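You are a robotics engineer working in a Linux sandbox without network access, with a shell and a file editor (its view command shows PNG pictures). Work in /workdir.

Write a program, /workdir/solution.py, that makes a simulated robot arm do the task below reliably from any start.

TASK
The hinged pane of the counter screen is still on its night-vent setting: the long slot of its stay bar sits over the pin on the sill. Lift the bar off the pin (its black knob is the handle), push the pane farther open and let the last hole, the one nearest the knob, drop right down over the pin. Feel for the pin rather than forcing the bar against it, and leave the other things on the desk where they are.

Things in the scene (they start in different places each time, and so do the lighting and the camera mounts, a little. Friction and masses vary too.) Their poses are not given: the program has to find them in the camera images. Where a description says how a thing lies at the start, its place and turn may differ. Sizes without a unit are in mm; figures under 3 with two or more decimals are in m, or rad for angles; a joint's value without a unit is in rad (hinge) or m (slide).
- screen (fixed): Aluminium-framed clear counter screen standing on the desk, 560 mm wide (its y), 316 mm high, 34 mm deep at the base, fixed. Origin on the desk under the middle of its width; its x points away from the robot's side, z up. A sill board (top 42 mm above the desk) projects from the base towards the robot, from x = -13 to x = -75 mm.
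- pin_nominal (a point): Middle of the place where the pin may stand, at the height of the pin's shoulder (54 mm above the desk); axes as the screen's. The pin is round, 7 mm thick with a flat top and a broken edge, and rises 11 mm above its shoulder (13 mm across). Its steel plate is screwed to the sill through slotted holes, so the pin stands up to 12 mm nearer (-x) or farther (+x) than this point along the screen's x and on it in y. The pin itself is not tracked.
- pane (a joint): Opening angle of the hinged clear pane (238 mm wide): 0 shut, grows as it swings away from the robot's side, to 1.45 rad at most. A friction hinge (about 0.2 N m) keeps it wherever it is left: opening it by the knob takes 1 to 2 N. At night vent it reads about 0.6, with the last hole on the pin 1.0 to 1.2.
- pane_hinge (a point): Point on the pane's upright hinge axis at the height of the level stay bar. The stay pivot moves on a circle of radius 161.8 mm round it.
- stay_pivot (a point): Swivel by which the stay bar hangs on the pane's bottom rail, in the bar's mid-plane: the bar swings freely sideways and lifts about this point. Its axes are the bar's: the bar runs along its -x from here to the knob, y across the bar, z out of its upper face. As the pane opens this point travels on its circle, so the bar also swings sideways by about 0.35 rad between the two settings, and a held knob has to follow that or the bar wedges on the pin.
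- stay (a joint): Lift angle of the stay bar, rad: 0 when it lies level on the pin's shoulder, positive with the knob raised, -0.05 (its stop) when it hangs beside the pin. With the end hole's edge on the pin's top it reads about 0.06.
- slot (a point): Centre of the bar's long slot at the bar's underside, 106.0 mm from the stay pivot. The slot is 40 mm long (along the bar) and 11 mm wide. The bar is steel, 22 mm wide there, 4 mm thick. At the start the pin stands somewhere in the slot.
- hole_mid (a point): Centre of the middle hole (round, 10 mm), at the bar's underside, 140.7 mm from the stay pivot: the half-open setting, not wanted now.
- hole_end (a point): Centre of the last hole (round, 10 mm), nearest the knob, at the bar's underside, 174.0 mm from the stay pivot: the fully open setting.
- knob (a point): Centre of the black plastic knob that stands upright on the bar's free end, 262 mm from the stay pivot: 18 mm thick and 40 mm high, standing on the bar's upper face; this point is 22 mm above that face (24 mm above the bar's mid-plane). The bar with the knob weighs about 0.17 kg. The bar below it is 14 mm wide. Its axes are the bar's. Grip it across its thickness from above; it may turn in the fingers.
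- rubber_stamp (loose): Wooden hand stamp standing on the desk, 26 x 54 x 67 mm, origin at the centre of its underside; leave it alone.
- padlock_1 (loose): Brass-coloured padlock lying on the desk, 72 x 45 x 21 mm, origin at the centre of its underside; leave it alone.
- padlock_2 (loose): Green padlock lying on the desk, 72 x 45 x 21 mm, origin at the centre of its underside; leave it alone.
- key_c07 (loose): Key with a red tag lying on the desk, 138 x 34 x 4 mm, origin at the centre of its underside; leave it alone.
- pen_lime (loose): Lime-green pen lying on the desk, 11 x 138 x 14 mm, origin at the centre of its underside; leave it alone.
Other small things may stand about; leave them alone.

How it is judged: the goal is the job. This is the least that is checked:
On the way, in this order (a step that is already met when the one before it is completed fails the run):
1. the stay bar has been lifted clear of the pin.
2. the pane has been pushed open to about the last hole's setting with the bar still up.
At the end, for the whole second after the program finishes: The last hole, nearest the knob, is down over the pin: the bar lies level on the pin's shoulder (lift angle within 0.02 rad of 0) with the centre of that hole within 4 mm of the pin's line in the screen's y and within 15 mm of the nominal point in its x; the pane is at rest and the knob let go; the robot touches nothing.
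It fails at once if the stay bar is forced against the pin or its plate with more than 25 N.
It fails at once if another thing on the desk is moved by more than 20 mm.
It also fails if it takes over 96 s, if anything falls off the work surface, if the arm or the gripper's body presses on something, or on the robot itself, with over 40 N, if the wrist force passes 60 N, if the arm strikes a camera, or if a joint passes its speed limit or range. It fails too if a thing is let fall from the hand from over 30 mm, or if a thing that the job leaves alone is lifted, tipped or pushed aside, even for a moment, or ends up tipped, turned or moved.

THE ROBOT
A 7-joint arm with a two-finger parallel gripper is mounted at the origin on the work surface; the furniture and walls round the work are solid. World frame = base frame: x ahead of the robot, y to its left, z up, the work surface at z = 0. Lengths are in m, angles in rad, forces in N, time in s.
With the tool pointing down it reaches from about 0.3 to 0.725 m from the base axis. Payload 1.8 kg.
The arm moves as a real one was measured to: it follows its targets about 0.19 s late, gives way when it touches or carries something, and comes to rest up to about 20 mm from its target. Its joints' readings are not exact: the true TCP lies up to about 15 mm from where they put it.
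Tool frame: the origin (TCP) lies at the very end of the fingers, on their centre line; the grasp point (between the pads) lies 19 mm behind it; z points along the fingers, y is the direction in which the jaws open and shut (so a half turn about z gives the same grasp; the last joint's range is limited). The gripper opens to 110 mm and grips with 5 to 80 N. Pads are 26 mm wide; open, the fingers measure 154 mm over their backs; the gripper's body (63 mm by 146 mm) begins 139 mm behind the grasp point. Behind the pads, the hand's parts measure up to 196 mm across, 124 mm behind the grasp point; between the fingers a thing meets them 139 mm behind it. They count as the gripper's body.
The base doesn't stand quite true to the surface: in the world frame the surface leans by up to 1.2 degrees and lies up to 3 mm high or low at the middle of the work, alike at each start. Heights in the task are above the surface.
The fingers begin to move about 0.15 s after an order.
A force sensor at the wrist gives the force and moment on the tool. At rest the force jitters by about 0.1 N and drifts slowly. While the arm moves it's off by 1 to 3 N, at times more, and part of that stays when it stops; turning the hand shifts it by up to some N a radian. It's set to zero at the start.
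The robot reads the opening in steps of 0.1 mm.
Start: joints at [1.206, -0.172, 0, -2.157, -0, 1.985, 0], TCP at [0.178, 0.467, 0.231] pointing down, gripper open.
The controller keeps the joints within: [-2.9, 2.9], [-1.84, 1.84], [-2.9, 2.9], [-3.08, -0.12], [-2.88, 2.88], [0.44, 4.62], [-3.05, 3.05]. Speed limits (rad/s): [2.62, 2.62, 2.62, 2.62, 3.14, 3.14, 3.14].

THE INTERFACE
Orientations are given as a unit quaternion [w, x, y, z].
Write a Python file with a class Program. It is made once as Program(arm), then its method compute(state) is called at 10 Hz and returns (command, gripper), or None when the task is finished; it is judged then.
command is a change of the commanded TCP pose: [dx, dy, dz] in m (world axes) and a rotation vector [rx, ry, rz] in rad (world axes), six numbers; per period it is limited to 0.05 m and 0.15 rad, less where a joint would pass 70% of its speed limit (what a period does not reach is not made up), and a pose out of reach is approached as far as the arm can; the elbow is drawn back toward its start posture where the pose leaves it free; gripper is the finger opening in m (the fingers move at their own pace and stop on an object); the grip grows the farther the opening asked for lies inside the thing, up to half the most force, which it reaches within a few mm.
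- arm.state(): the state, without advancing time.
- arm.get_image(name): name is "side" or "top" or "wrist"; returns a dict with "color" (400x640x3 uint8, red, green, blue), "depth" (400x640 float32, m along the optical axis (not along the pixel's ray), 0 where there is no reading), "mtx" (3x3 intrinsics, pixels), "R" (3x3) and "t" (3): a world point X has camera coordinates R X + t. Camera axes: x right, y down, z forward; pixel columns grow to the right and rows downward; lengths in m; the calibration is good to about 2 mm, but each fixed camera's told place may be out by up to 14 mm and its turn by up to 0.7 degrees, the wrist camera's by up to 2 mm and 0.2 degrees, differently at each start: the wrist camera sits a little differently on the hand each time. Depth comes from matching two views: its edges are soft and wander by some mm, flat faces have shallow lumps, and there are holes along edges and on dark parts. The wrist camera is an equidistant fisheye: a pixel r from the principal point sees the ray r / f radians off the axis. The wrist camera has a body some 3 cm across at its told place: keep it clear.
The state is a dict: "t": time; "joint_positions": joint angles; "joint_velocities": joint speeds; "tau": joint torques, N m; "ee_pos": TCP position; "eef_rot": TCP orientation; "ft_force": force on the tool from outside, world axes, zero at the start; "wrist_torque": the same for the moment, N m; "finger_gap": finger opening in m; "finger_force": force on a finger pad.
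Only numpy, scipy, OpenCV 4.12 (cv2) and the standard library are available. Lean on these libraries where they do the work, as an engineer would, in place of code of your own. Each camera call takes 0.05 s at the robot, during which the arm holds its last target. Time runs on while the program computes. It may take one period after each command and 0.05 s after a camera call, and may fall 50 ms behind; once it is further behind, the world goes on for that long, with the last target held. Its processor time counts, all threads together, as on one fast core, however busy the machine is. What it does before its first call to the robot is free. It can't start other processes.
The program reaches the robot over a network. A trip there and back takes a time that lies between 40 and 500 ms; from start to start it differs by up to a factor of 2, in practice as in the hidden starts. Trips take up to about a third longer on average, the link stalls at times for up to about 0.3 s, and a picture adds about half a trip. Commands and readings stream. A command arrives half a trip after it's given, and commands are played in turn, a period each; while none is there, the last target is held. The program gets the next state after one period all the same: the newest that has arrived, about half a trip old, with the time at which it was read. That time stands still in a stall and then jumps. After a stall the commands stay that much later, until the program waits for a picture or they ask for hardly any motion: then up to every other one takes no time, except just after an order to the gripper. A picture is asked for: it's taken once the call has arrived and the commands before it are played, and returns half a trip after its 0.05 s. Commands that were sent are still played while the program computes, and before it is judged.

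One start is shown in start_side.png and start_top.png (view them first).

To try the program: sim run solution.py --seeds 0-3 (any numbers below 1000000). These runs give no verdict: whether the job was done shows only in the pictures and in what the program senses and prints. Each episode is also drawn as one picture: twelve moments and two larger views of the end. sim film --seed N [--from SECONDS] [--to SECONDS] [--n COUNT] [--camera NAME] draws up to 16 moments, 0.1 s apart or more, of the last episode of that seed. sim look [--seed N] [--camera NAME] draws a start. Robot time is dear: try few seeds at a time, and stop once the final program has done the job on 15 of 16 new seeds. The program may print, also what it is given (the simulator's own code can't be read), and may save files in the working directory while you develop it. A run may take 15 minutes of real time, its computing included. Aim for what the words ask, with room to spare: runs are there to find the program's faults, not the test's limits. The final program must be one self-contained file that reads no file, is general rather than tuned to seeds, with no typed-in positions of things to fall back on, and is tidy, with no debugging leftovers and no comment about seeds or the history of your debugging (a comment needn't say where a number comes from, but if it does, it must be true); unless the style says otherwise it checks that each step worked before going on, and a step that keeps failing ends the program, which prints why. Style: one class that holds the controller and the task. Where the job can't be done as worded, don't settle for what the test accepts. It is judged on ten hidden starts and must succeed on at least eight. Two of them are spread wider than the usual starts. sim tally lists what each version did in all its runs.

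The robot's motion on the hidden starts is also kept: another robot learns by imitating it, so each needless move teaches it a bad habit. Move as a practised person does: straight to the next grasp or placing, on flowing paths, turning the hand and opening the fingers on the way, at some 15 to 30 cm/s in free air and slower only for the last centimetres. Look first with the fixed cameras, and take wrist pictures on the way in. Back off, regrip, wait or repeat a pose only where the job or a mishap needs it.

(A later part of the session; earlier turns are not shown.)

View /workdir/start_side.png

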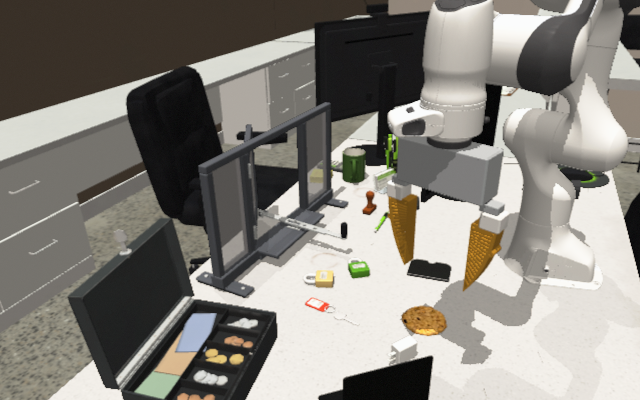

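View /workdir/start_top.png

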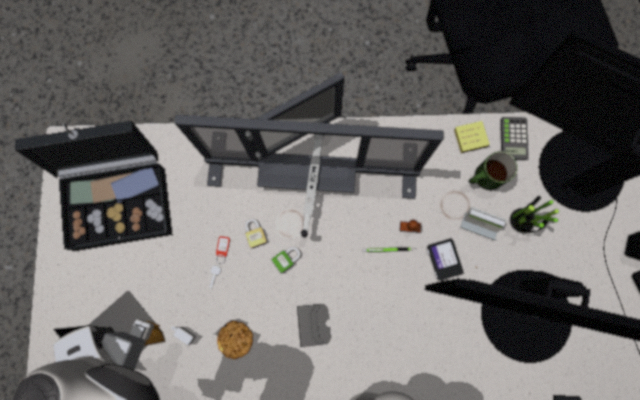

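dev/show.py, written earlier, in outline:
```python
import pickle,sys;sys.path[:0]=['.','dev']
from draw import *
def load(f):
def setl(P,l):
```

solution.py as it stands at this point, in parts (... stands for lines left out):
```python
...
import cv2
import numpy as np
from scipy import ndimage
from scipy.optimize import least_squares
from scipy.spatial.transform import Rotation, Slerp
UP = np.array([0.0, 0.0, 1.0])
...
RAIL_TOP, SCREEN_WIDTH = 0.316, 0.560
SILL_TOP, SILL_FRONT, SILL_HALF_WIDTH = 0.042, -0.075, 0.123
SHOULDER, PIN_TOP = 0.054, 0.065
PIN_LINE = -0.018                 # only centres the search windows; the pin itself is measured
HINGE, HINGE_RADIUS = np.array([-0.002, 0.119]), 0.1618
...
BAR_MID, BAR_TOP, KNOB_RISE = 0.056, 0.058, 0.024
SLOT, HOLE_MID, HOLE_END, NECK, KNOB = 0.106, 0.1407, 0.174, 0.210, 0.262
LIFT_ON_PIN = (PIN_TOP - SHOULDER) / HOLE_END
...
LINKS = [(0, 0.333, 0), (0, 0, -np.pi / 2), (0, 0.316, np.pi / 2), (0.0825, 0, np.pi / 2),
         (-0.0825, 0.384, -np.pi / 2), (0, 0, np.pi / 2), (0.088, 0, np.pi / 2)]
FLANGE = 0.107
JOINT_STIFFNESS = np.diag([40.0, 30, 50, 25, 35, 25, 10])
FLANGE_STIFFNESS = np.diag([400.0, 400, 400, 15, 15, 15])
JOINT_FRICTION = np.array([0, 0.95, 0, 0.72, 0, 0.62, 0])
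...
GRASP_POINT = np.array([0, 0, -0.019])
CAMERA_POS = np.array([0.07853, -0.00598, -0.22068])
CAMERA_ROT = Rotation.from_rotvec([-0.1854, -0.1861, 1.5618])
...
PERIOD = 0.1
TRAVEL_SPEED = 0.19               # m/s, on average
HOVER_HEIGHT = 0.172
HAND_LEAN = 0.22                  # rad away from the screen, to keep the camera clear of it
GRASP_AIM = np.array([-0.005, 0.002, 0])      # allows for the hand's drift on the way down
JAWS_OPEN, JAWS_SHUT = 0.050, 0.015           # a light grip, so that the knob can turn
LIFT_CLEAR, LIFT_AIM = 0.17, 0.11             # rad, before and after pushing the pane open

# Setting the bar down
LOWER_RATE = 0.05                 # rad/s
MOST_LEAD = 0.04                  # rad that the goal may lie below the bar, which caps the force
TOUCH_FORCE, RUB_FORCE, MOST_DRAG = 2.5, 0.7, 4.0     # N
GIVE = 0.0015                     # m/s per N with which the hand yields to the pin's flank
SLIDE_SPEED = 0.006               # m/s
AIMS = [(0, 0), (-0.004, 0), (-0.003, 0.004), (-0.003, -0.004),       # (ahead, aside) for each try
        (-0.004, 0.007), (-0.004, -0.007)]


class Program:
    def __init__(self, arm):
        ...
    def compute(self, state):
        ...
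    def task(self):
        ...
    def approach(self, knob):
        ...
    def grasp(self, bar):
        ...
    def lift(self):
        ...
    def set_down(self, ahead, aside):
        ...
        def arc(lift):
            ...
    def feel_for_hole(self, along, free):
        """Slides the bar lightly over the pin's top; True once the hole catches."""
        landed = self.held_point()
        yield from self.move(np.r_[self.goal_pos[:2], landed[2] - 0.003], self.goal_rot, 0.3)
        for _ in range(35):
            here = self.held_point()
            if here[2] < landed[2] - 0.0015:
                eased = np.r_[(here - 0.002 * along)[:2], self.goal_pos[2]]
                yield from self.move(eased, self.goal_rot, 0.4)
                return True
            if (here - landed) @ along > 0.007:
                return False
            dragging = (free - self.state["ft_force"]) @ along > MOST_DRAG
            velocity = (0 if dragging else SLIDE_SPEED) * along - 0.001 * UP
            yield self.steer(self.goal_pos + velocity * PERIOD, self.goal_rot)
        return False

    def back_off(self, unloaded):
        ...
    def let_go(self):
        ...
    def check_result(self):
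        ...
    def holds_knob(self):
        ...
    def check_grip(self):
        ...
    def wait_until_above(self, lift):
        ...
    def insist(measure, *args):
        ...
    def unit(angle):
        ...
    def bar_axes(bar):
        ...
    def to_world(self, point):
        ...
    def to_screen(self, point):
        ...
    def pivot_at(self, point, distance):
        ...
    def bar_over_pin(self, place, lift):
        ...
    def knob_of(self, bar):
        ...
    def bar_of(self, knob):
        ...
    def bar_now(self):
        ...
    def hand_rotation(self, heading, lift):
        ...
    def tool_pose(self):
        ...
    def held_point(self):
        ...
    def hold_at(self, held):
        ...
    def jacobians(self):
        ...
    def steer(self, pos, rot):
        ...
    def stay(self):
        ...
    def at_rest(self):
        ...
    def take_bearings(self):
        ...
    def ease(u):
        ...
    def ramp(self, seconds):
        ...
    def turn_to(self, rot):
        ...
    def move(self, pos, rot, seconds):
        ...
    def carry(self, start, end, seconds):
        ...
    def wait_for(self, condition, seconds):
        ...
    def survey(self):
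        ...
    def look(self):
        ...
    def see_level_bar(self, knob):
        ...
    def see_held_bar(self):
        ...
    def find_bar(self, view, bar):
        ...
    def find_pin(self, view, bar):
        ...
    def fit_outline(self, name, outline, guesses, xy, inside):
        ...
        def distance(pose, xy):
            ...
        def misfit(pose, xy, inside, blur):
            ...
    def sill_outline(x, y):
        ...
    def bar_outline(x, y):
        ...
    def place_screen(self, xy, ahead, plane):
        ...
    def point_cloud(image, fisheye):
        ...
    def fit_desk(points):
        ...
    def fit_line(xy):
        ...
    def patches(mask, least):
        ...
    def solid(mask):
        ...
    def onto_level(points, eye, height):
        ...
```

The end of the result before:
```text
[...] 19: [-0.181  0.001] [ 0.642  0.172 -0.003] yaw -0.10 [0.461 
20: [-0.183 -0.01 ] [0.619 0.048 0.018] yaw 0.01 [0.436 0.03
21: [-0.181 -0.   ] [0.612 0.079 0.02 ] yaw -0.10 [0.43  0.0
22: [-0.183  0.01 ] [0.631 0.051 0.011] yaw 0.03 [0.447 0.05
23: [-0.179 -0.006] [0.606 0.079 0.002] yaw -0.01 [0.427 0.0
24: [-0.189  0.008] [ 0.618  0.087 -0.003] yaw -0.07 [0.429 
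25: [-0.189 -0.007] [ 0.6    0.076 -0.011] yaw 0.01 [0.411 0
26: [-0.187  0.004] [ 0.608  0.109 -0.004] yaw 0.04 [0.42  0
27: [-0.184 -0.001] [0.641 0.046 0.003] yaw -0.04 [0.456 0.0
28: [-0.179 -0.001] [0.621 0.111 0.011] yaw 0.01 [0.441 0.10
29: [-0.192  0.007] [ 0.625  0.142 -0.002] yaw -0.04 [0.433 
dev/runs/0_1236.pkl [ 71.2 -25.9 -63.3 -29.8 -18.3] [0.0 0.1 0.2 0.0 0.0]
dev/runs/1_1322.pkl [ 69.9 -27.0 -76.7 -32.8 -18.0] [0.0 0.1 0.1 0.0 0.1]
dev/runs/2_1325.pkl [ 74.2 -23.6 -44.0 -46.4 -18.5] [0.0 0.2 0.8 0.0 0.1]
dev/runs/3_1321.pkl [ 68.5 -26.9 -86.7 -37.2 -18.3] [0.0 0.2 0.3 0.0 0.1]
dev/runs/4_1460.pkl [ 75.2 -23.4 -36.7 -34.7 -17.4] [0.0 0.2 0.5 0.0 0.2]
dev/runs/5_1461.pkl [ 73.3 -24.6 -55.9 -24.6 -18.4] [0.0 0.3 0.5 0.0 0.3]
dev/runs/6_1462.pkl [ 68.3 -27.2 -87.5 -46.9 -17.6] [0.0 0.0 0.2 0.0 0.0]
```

```bash
cd /workdir; cat > dev/inj.sh <<'E'
cd /workdir; n=dev/inj_$1.py; cat solution.py dev/tail.py > $n
cat >> $n <<F
    def lift(s):
        s.true=s.pin; s.pin=s.pin+np.array([$2,$3])*1e-3
        return (yield from super().lift())
    def check_result(s):
        s.pin=s.true; super().check_result()
F
sim run $n --seeds $1 | grep -v "^1 run"
E
bash dev/inj.sh 11 -4 -1; bash dev/inj.sh 16 4 1; bash dev/inj.sh 14 -1 3.5;  for f in $(ls -t dev/runs/*|head -3); do echo $f; python3 dev/show.py $f approach,grasp,lift,carry,let_go 3 | cut -c1-122; done
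```

```text
seed 11: ran (15.67 s, 0.34 s of it while the program computed)
  peaks (forces smoothed over 0.04 s; joint_speed as a share of its limit): {'wrist_N': 7.41, 'joint_speed': 0.2}
  printed:
    Done: the last hole is down over the pin (1.5 mm between centres, lift -0.001 rad).
    /workdir/dev/runs/7_1811.pkl
seed 11 drawn, picture: /workdir/pics/film_33_11.png
seed 16: ran (24.4 s, 0.41 s of it while the program computed)
  peaks (forces smoothed over 0.04 s; joint_speed as a share of its limit): {'wrist_N': 9.14, 'joint_speed': 0.22}
  printed:
    Done: the last hole is down over the pin (0.5 mm between centres, lift 0.000 rad).
    /workdir/dev/runs/8_1834.pkl
seed 16 drawn, picture: /workdir/pics/film_34_16.png
seed 14: ran (16.77 s, 0.33 s of it while the program computed)
  peaks (forces smoothed over 0.04 s; joint_speed as a share of its limit): {'wrist_N': 7.84, 'joint_speed': 0.2}
  printed:
    Done: the last hole is down over the pin (1.2 mm between centres, lift -0.003 rad).
    /workdir/dev/runs/9_1857.pkl
seed 14 drawn, picture: /workdir/pics/film_35_14.png
dev/runs/9_1857.pkl
 8.16 set_down goal    0.8    4.0   29.5 | at  -30.4   18.1   37.3 | d  136.1 side  -2.8 lift 0.144 | F   -0.9    0.7   -0
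 9.17 set_down goal   -0.9    0.9   24.9 | at   -3.0    1.5   28.8 | d  166.7 side  -1.2 lift 0.111 | F   -1.4    0.6   -1
 9.47 set_down goal    2.4    0.1   21.1 | at   -3.0    1.4   28.8 | d  166.7 side  -1.3 lift 0.111 | F   -1.3    0.5   -1
 9.77 set_down goal    2.1    0.0   17.2 | at   -1.4   -0.1   26.9 | d  168.8 side  -1.6 lift 0.103 | F   -1.8    0.6   -1
10.07 set_down goal    1.6   -0.0   13.3 | at    0.3   -0.3   21.9 | d  171.4 side  -1.0 lift 0.084 | F   -1.5    0.6   -1
10.37 set_down goal    1.0   -0.0    9.3 | at    1.2    0.1   18.2 | d  172.9 side  -0.3 lift 0.070 | F   -1.8    0.7   -1
10.67 feel_for goal    0.7   -0.0    8.1 | at    0.9    0.1   15.2 | d  173.1 side  -0.2 lift 0.058 | F   -2.6    0.7    1
10.97 feel_for goal    1.4   -0.1   12.1 | at    0.8   -0.3   14.1 | d  173.1 side  -0.5 lift 0.054 | F   -0.6    0.1   -0
11.27 feel_for goal   -0.9   -0.6   12.1 | at    0.7   -0.8   13.1 | d  173.1 side  -0.8 lift 0.050 | F   -1.8    0.4    1
11.57 set_down goal   -1.7   -0.7    9.5 | at    0.8   -0.8   13.3 | d  173.2 side  -0.8 lift 0.051 | F   -2.3    0.4    0
11.87 set_down goal   -2.1   -0.8    5.6 | at    0.6   -0.8   13.4 | d  173.1 side  -0.8 lift 0.051 | F    0.2    0.5   -1
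12.18 set_down goal   -1.9   -0.9    3.0 | at    0.6   -0.8   13.4 | d  173.0 side  -0.8 lift 0.051 | F    0.7    0.3   -1
12.47 set_down goal   -2.3   -0.8    1.9 | at    0.7   -1.0   12.3 | d  173.2 side  -0.9 lift 0.047 | F   -3.6    0.9    6
12.77 set_down goal   -2.4   -1.0   -1.9 | at   -0.2   -2.5    5.2 | d  173.2 side  -1.9 lift 0.020 | F   -0.5   -0.0   -0
13.07 set_down goal   -2.4   -1.0   -2.3 | at   -0.5   -2.4    3.0 | d  173.2 side  -1.8 lift 0.011 | F   -1.0    0.3   -0
14.57          goal  -17.9    5.1   64.9 | at    2.2    4.7    2.6 | d  175.9 side   3.7 lift 0.010 | F    0.1    0.2   -1
3.3667 bar [ 71.5 -25.7 -65.8  -5.2] guess [ 76.4 -25.8 -62.4   0.0] err 0.00 origin [615.3 128.4  14.4]
5.375 bar [ 71.3 -25.3 -61.7  -3.7] guess [ 71.3 -26.6 -68.1   0.0] err 0.00 origin [613.4 129.6  13.6]
8.7833 bar [123.8  18.0 209.7 117.2] guess [124.2  17.7 206.2 117.5] err 0.00 origin [616.7 126.2  12.6]
15.2 bar [133.5  31.4 281.5  -2.5] guess [133.7  31.8 290.3   0.0] err 0.00 origin [616.2 125.6  12.8]
pin [-33.0 -18.0] hinge [ -2.4 119.3] held [ -0.3   0.5 -22.5]
dev/runs/8_1834.pkl
 8.47 set_down goal    1.6    4.4   29.7 | at  -32.3   25.7   38.0 | d  132.7 side   0.3 lift 0.147 | F   -5.1    3.2   -1
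 9.49 set_down goal   -0.4    2.0   25.3 | at   -2.3    3.3   29.2 | d  167.3 side   0.2 lift 0.112 | F   -3.9    2.1   -0
 9.79 set_down goal    2.5    0.2   21.5 | at   -2.3    3.2   29.2 | d  167.3 side   0.1 lift 0.112 | F   -4.1    2.3   -1
10.09 set_down goal    2.2   -0.0   17.6 | at   -0.8    1.6   27.4 | d  169.2 side  -0.3 lift 0.105 | F   -4.2    2.1   -1
10.39 set_down goal    1.6   -0.0   13.7 | at    0.4    0.3   22.4 | d  171.4 side  -0.6 lift 0.086 | F   -4.2    2.4   -1
10.69 set_down goal    1.1    0.0    9.7 | at    1.1    0.4   18.5 | d  172.8 side  -0.1 lift 0.071 | F   -3.9    2.2   -1
10.99 feel_for goal    1.0   -0.1   11.6 | at    0.9    0.5   15.7 | d  173.0 side   0.0 lift 0.060 | F   -5.2    2.7    1
11.29 feel_for goal    2.2   -0.1   12.5 | at    0.9    0.6   15.3 | d  173.0 side   0.1 lift 0.058 | F   -5.3    2.6    3
11.59 feel_for goal    4.0   -0.1   12.2 | at    0.9    0.5   15.5 | d  173.1 side   0.1 lift 0.059 | F   -4.7    2.8    1
11.89 feel_for goal    5.8   -0.1   11.9 | at    1.0    0.5   15.6 | d  173.1 side   0.1 lift 0.060 | F   -5.2    2.8    1
12.19 feel_for goal    7.6   -0.1   11.6 | at    1.0    0.5   15.6 | d  173.1 side   0.1 lift 0.060 | F   -5.8    2.8    1
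12.49 feel_for goal    9.4   -0.1   11.3 | at    1.1    0.4   15.5 | d  173.2 side   0.1 lift 0.059 | F   -6.7    2.9    2
12.79 feel_for goal   11.2   -0.0   11.0 | at    1.2    0.4   15.5 | d  173.4 side   0.1 lift 0.059 | F   -7.5    2.8    2
13.09 feel_for goal   11.8   -0.0   10.7 | at    1.3    0.3   15.4 | d  173.4 side   0.0 lift 0.059 | F   -8.4    2.8    3
13.39 feel_for goal   11.8   -0.0   10.4 | at    1.4    0.2   15.4 | d  173.6 side   0.0 lift 0.059 | F   -9.1    2.8    4
13.69 feel_for goal   11.8   -0.0   10.1 | at    1.7    0.1   15.4 | d  173.8 side   0.0 lift 0.059 | F   -9.3    2.5    4
13.99 feel_for goal   11.7   -0.0    9.8 | at    1.7    0.1   15.4 | d  173.8 side   0.0 lift 0.059 | F   -9.4    2.5    4
14.29 feel_for goal   11.7   -0.0    9.5 | at    1.7    0.1   15.4 | d  173.8 side   0.0 lift 0.059 | F   -9.2    2.6    5
14.59 feel_for goal   11.7   -0.0    9.2 | at    1.6    0.1   15.3 | d  173.8 side   0.0 lift 0.059 | F   -9.3    2.6    5
14.89 back_off goal   11.5    0.5   17.1 | at    1.6    0.1   15.3 | d  173.8 side   0.0 lift 0.059 | F   -9.2    2.5    5
15.19 back_off goal    5.7   -0.3   27.6 | at    1.6    0.1   15.3 | d  173.8 side   0.0 lift 0.059 | F   -9.2    2.7    5
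15.49 back_off goal    0.6    2.1   28.6 | at    2.0    1.1   17.6 | d  173.8 side   0.7 lift 0.067 | F   -3.9    1.8   -1
15.79 back_off goal  -13.4    9.6   28.6 | at    3.8    2.8   28.2 | d  173.6 side   1.8 lift 0.108 | F   -2.4    2.4   -1
18.30 set_down goal   -3.1    4.2   25.8 | at   -3.2    4.8   28.4 | d  166.5 side   0.9 lift 0.109 | F   -4.2    2.3   -1
18.60 set_down goal   -1.7    2.4   22.0 | at   -3.2    4.8   28.4 | d  166.5 side   0.9 lift 0.109 | F   -4.3    2.4   -1
18.90 set_down goal   -1.7    1.8   18.1 | at   -3.2    4.4   28.2 | d  166.5 side   0.7 lift 0.108 | F   -4.4    2.5   -0
19.20 set_down goal   -2.3    1.8   14.2 | at   -3.4    2.2   23.0 | d  167.4 side  -0.5 lift 0.088 | F   -4.4    2.4   -1
19.50 set_down goal   -2.8    1.8   10.3 | at   -3.3    0.7   19.0 | d  168.3 side  -1.2 lift 0.073 | F   -4.2    2.8   -1
19.80 set_down goal   -3.3    1.8    6.3 | at   -3.8    0.8   14.6 | d  168.4 side  -1.1 lift 0.056 | F   -4.1    2.6   -0
20.10 set_down goal   -3.7    2.0    2.4 | at   -3.6    1.4   11.6 | d  169.1 side  -0.6 lift 0.044 | F   -3.6    2.8   -0
20.40 set_down goal   -4.1    2.0   -1.5 | at   -4.1    1.6    7.6 | d  169.1 side  -0.4 lift 0.029 | F   -3.6    2.7   -1
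20.70 set_down goal   -4.1    2.0   -2.1 | at   -4.5    1.8    4.1 | d  169.1 side  -0.3 lift 0.016 | F   -3.4    2.7   -1
22.20          goal  -15.3    0.2   65.8 | at    2.9   -1.4    4.3 | d  176.4 side  -0.2 lift 0.017 | F   -2.3    2.4   -1
3.6667 bar [ 67.9 -27.8 -89.8  -2.0] guess [ 69.9 -24.7 -72.3   0.0] err 0.00 origin [632.3  45.7  12.8]
5.675 bar [ 68.4 -26.4 -81.9  -1.7] guess [ 67.8 -29.0 -95.0   0.0] err 0.00 origin [631.3  47.7  12.5]
9.1083 bar [126.8  21.5 244.9 119.2] guess [127.4  21.9 243.7 119.2] err 0.00 origin [633.4  43.2  11.2]
18.025 bar [129.6  25.4 263.7 110.3] guess [129.6  25.4 262.4 109.6] err 0.00 origin [633.4  43.0  11.3]
22.8333 bar [133.7  30.9 295.2   0.3] guess [133.4  31.0 293.5   0.0] err 0.00 origin [632.8  42.6  11.2]
pin [-33.1 -19.3] hinge [ -2.3 119.2] held [ -1.3   0.8 -16.5]
dev/runs/7_1811.pkl
 8.35 set_down goal   -2.9    0.9   28.1 | at   -3.0    1.0   29.4 | d  166.6 side  -1.3 lift 0.113 | F   -3.3    1.2   -0
 8.64 set_down goal    0.5    0.4   24.2 | at   -3.0    1.0   29.4 | d  166.6 side  -1.3 lift 0.113 | F   -3.4    1.3   -0
 8.95 set_down goal    2.7    0.0   20.3 | at   -2.0    1.0   29.2 | d  167.7 side  -1.1 lift 0.112 | F   -3.8    1.2   -0
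 9.25 set_down goal    2.0   -0.0   16.4 | at   -0.4    1.0   24.6 | d  170.1 side  -0.4 lift 0.094 | F   -4.2    1.3   -0
 9.55 set_down goal    1.4   -0.0   12.5 | at    1.6    1.6   20.5 | d  172.9 side   0.8 lift 0.079 | F   -3.9    2.0   -0
 9.85 set_down goal    0.9    0.0    8.6 | at    1.1    2.3   16.7 | d  173.0 side   1.3 lift 0.064 | F   -4.3    1.7    0
10.15 feel_for goal    0.6    0.0    7.2 | at    1.4    2.2   13.9 | d  173.8 side   1.4 lift 0.053 | F   -4.7    1.8    2
10.45 feel_for goal    1.3   -0.0   10.8 | at    1.8    1.7   12.4 | d  174.4 side   1.2 lift 0.048 | F   -2.6    2.0   -1
10.75 feel_for goal   -0.1    1.0   10.8 | at    1.5    1.0   10.3 | d  174.4 side   0.8 lift 0.039 | F   -2.0    1.6   -1
11.05 set_down goal   -0.7    1.1    8.2 | at    1.7    1.1   10.4 | d  174.5 side   0.9 lift 0.040 | F   -3.3    1.2   -1
11.35 set_down goal   -1.1    1.1    4.3 | at    1.6    1.2   10.4 | d  174.5 side   0.9 lift 0.040 | F   -2.6    1.0   -1
11.65 set_down goal   -0.9    1.1    0.3 | at    1.5    1.0   10.2 | d  174.3 side   0.8 lift 0.039 | F   -1.0    1.2   -1
11.95 set_down goal   -1.1    1.1   -2.1 | at    1.1    1.7    6.1 | d  174.5 side   1.3 lift 0.023 | F   -3.0    1.5   -0
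2.9667 bar [ 75.8 -23.0 -30.3  -2.3] guess [ 81.3 -22.4 -24.4   0.0] err 0.00 origin [593.6 156.6  11.3]
4.9083 bar [ 76.0 -23.5 -35.0  -1.1] guess [ 75.7 -23.9 -37.8   0.0] err 0.00 origin [591.6 158.1  10.4]
8.1667 bar [112.8   4.7 156.5 118.1] guess [113.4   5.6 155.3 118.5] err 0.00 origin [595.0 154.4  10.2]
14.1167 bar [125.0  17.6 206.1  -1.3] guess [125.9  19.6 220.2   0.0] err 0.00 origin [594.1 154.5  10.4]
pin [-43.9 -18.4] hinge [ -1.9 118.9] held [  0.9   1.1 -22.7]
```

```bash
cd /workdir; python3 - <<'E'
s=open('solution.py').read()
def rep(a,b):
    global s
    assert s.count(a)==1,a
    s=s.replace(a,b)
rep('''        for _ in range(35):
            here''','''        resisted = 0
        for _ in range(35):
            here''')
rep('''            if (here - landed) @ along > 0.007:
                return False
            dragging = (free - self.state["ft_force"]) @ along > MOST_DRAG
''','''            dragging = (free - self.state["ft_force"]) @ along > MOST_DRAG
            resisted = resisted + PERIOD if dragging else 0
            if resisted > 0.75 or (here - landed) @ along > 0.007:
                return False
''')
rep("TOUCH_FORCE, RUB_FORCE, MOST_DRAG = 2.5, 0.7, 4.0 ","TOUCH_FORCE, RUB_FORCE, MOST_DRAG = 2.5, 0.7, 3.0 ")
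open('solution.py','w').write(s)
E
cat solution.py dev/tail.py > dev/inj_g.py; cat >> dev/inj_g.py <<'F'
    n=0
    def grasp(s,bar):
        global GRASP_AIM
        s.n+=1; GRASP_AIM=np.array([-.04 if s.n==1 else -.005,.002,0])
        r=yield from super().grasp(bar); print('grasp',r); return r
    def lift(s):
        s.true=s.pin; s.pin=s.pin+np.array([-5.5,-1.5])*1e-3
        return (yield from super().lift())
    def check_result(s):
        s.pin=s.true; super().check_result()
F
sim run dev/inj_g.py --seeds 19; python3 dev/show.py $(ls -t dev/runs/*|head -1) approach,grasp,lift,carry,let_go 3 | cut -c1-125; sim film --seed 6 --from 8.5 --to 13 --n 4 --camera side;  sim film --seed 6 --from 8.5 --to 13 --n 4 --camera top
```

```text
seed 19: ran (13.19 s, 0.35 s of it while the program computed)
  peaks (forces smoothed over 0.04 s; joint_speed as a share of its limit): {'wrist_N': 1.25, 'joint_speed': 0.18}
  printed:
    grasp False
    Looking again: the stay bar's outline does not fit the picture
    Looking again: the stay bar's outline does not fit the picture
    Stopped: the stay bar's outline does not fit the picture
    /workdir/dev/runs/10_1929.pkl
seed 19 drawn, picture: /workdir/pics/film_36_19.png
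1 run
3.4667 bar [ 70.2 -26.2 -72.9  -2.3] guess [ 79.2 -28.9 -81.6   0.0] err 0.00 origin [649.7 165.8  13.7]
5.6417 bar [ 70.9 -26.6 -75.4  -1.7] guess [ 70.2 -26.3 -74.4   0.0] err 0.00 origin [646.7 168.5  13.5]
pin [-39.8 -18.3] hinge [ -2.0 119.0] held [  0.0   0.0 -19.0]
picture: /workdir/pics/part_0_6.png
picture: /workdir/pics/part_1_6.png
```

```bash
cd /workdir; cat > dev/v9.py <<'E'
import sys,glob;sys.path[:0]=['.','dev']
from show import *
import solution as S
log,pics,P=load(glob.glob('dev/runs/10_*')[0]); setl(P,log[-1])
class A:
    def get_image(s,n): return s.img
P.arm=A(); b=pics[2]['bar']
orig=S.least_squares
def ls(*a,**k):
    r=orig(*a,**k); print('  ',r.x*1e3,len(r.fun),'%.3f'%np.mean(abs(r.fun)>.5)); return r
S.least_squares=ls
o=[]
for p in pics[1:5]:
    P.arm.img=p['img']; print(p['st']['t'],p['st']['ee_pos']*1e3)
    try: print(P.see_level_bar(P.knob_of(b)[:2]))
    except RuntimeError as e: print(e)
    S.least_squares=orig; o.append(bar_view(P,p['img'],P.look(),b)); S.least_squares=ls
cv2.imwrite('dev/a.png',np.hstack(o))
E
python3 dev/v9.py
```

View /workdir/dev/a.png

View /workdir/pics/part_0_6.png

View /workdir/pics/part_1_6.png

```text
3.4667 [456.2 190.2 148.0]
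   [-0.8  0.0 -6.0] 5277 0.029
   [-0.7  0.0 -5.9] 1741 0.089
   [-0.0  0.0 -0.0] 6201 0.088
   [-0.0  0.0 -0.0] 3191 0.162
   [-0.7  2.3 11.2] 6201 0.074
   [-0.7  2.3 11.2] 3199 0.136
(array([ 0.1, -0.0, -0.1, -0.0]), array([-0.0, -0.0]))
5.6417 [426.4 185.1  67.9]
   [-3.3  2.3  7.9] 7247 0.018
   [-3.3  2.3  7.9] 2420 0.052
   [-0.0  0.0 -0.0] 8563 0.051
   [-0.0  0.0 -0.0] 4172 0.098
   [ 0.1  0.0 -0.1] 8563 0.049
   [ 0.0  0.1 -0.2] 4182 0.092
the whole pin is not to be seen in the slot
9.8583 [470.8 177.9 160.8]
   [ 3.0 -1.5  0.7] 5526 0.024
   [ 3.0 -1.6  0.6] 1811 0.071
   [-0.0  0.0 -0.0] 6519 0.118
   [-0.0  0.0 -0.0] 3327 0.221
the stay bar's outline does not fit the picture
10.7167 [470.3 177.5 160.6]
   [ 0.8 -0.8 -3.9] 5186 0.023
   [ 0.7 -0.9 -4.0] 1689 0.067
   [-0.0  0.0 -0.0] 6097 0.132
   [-0.0  0.0 -0.0] 3124 0.247
the stay bar's outline does not fit the picture
```

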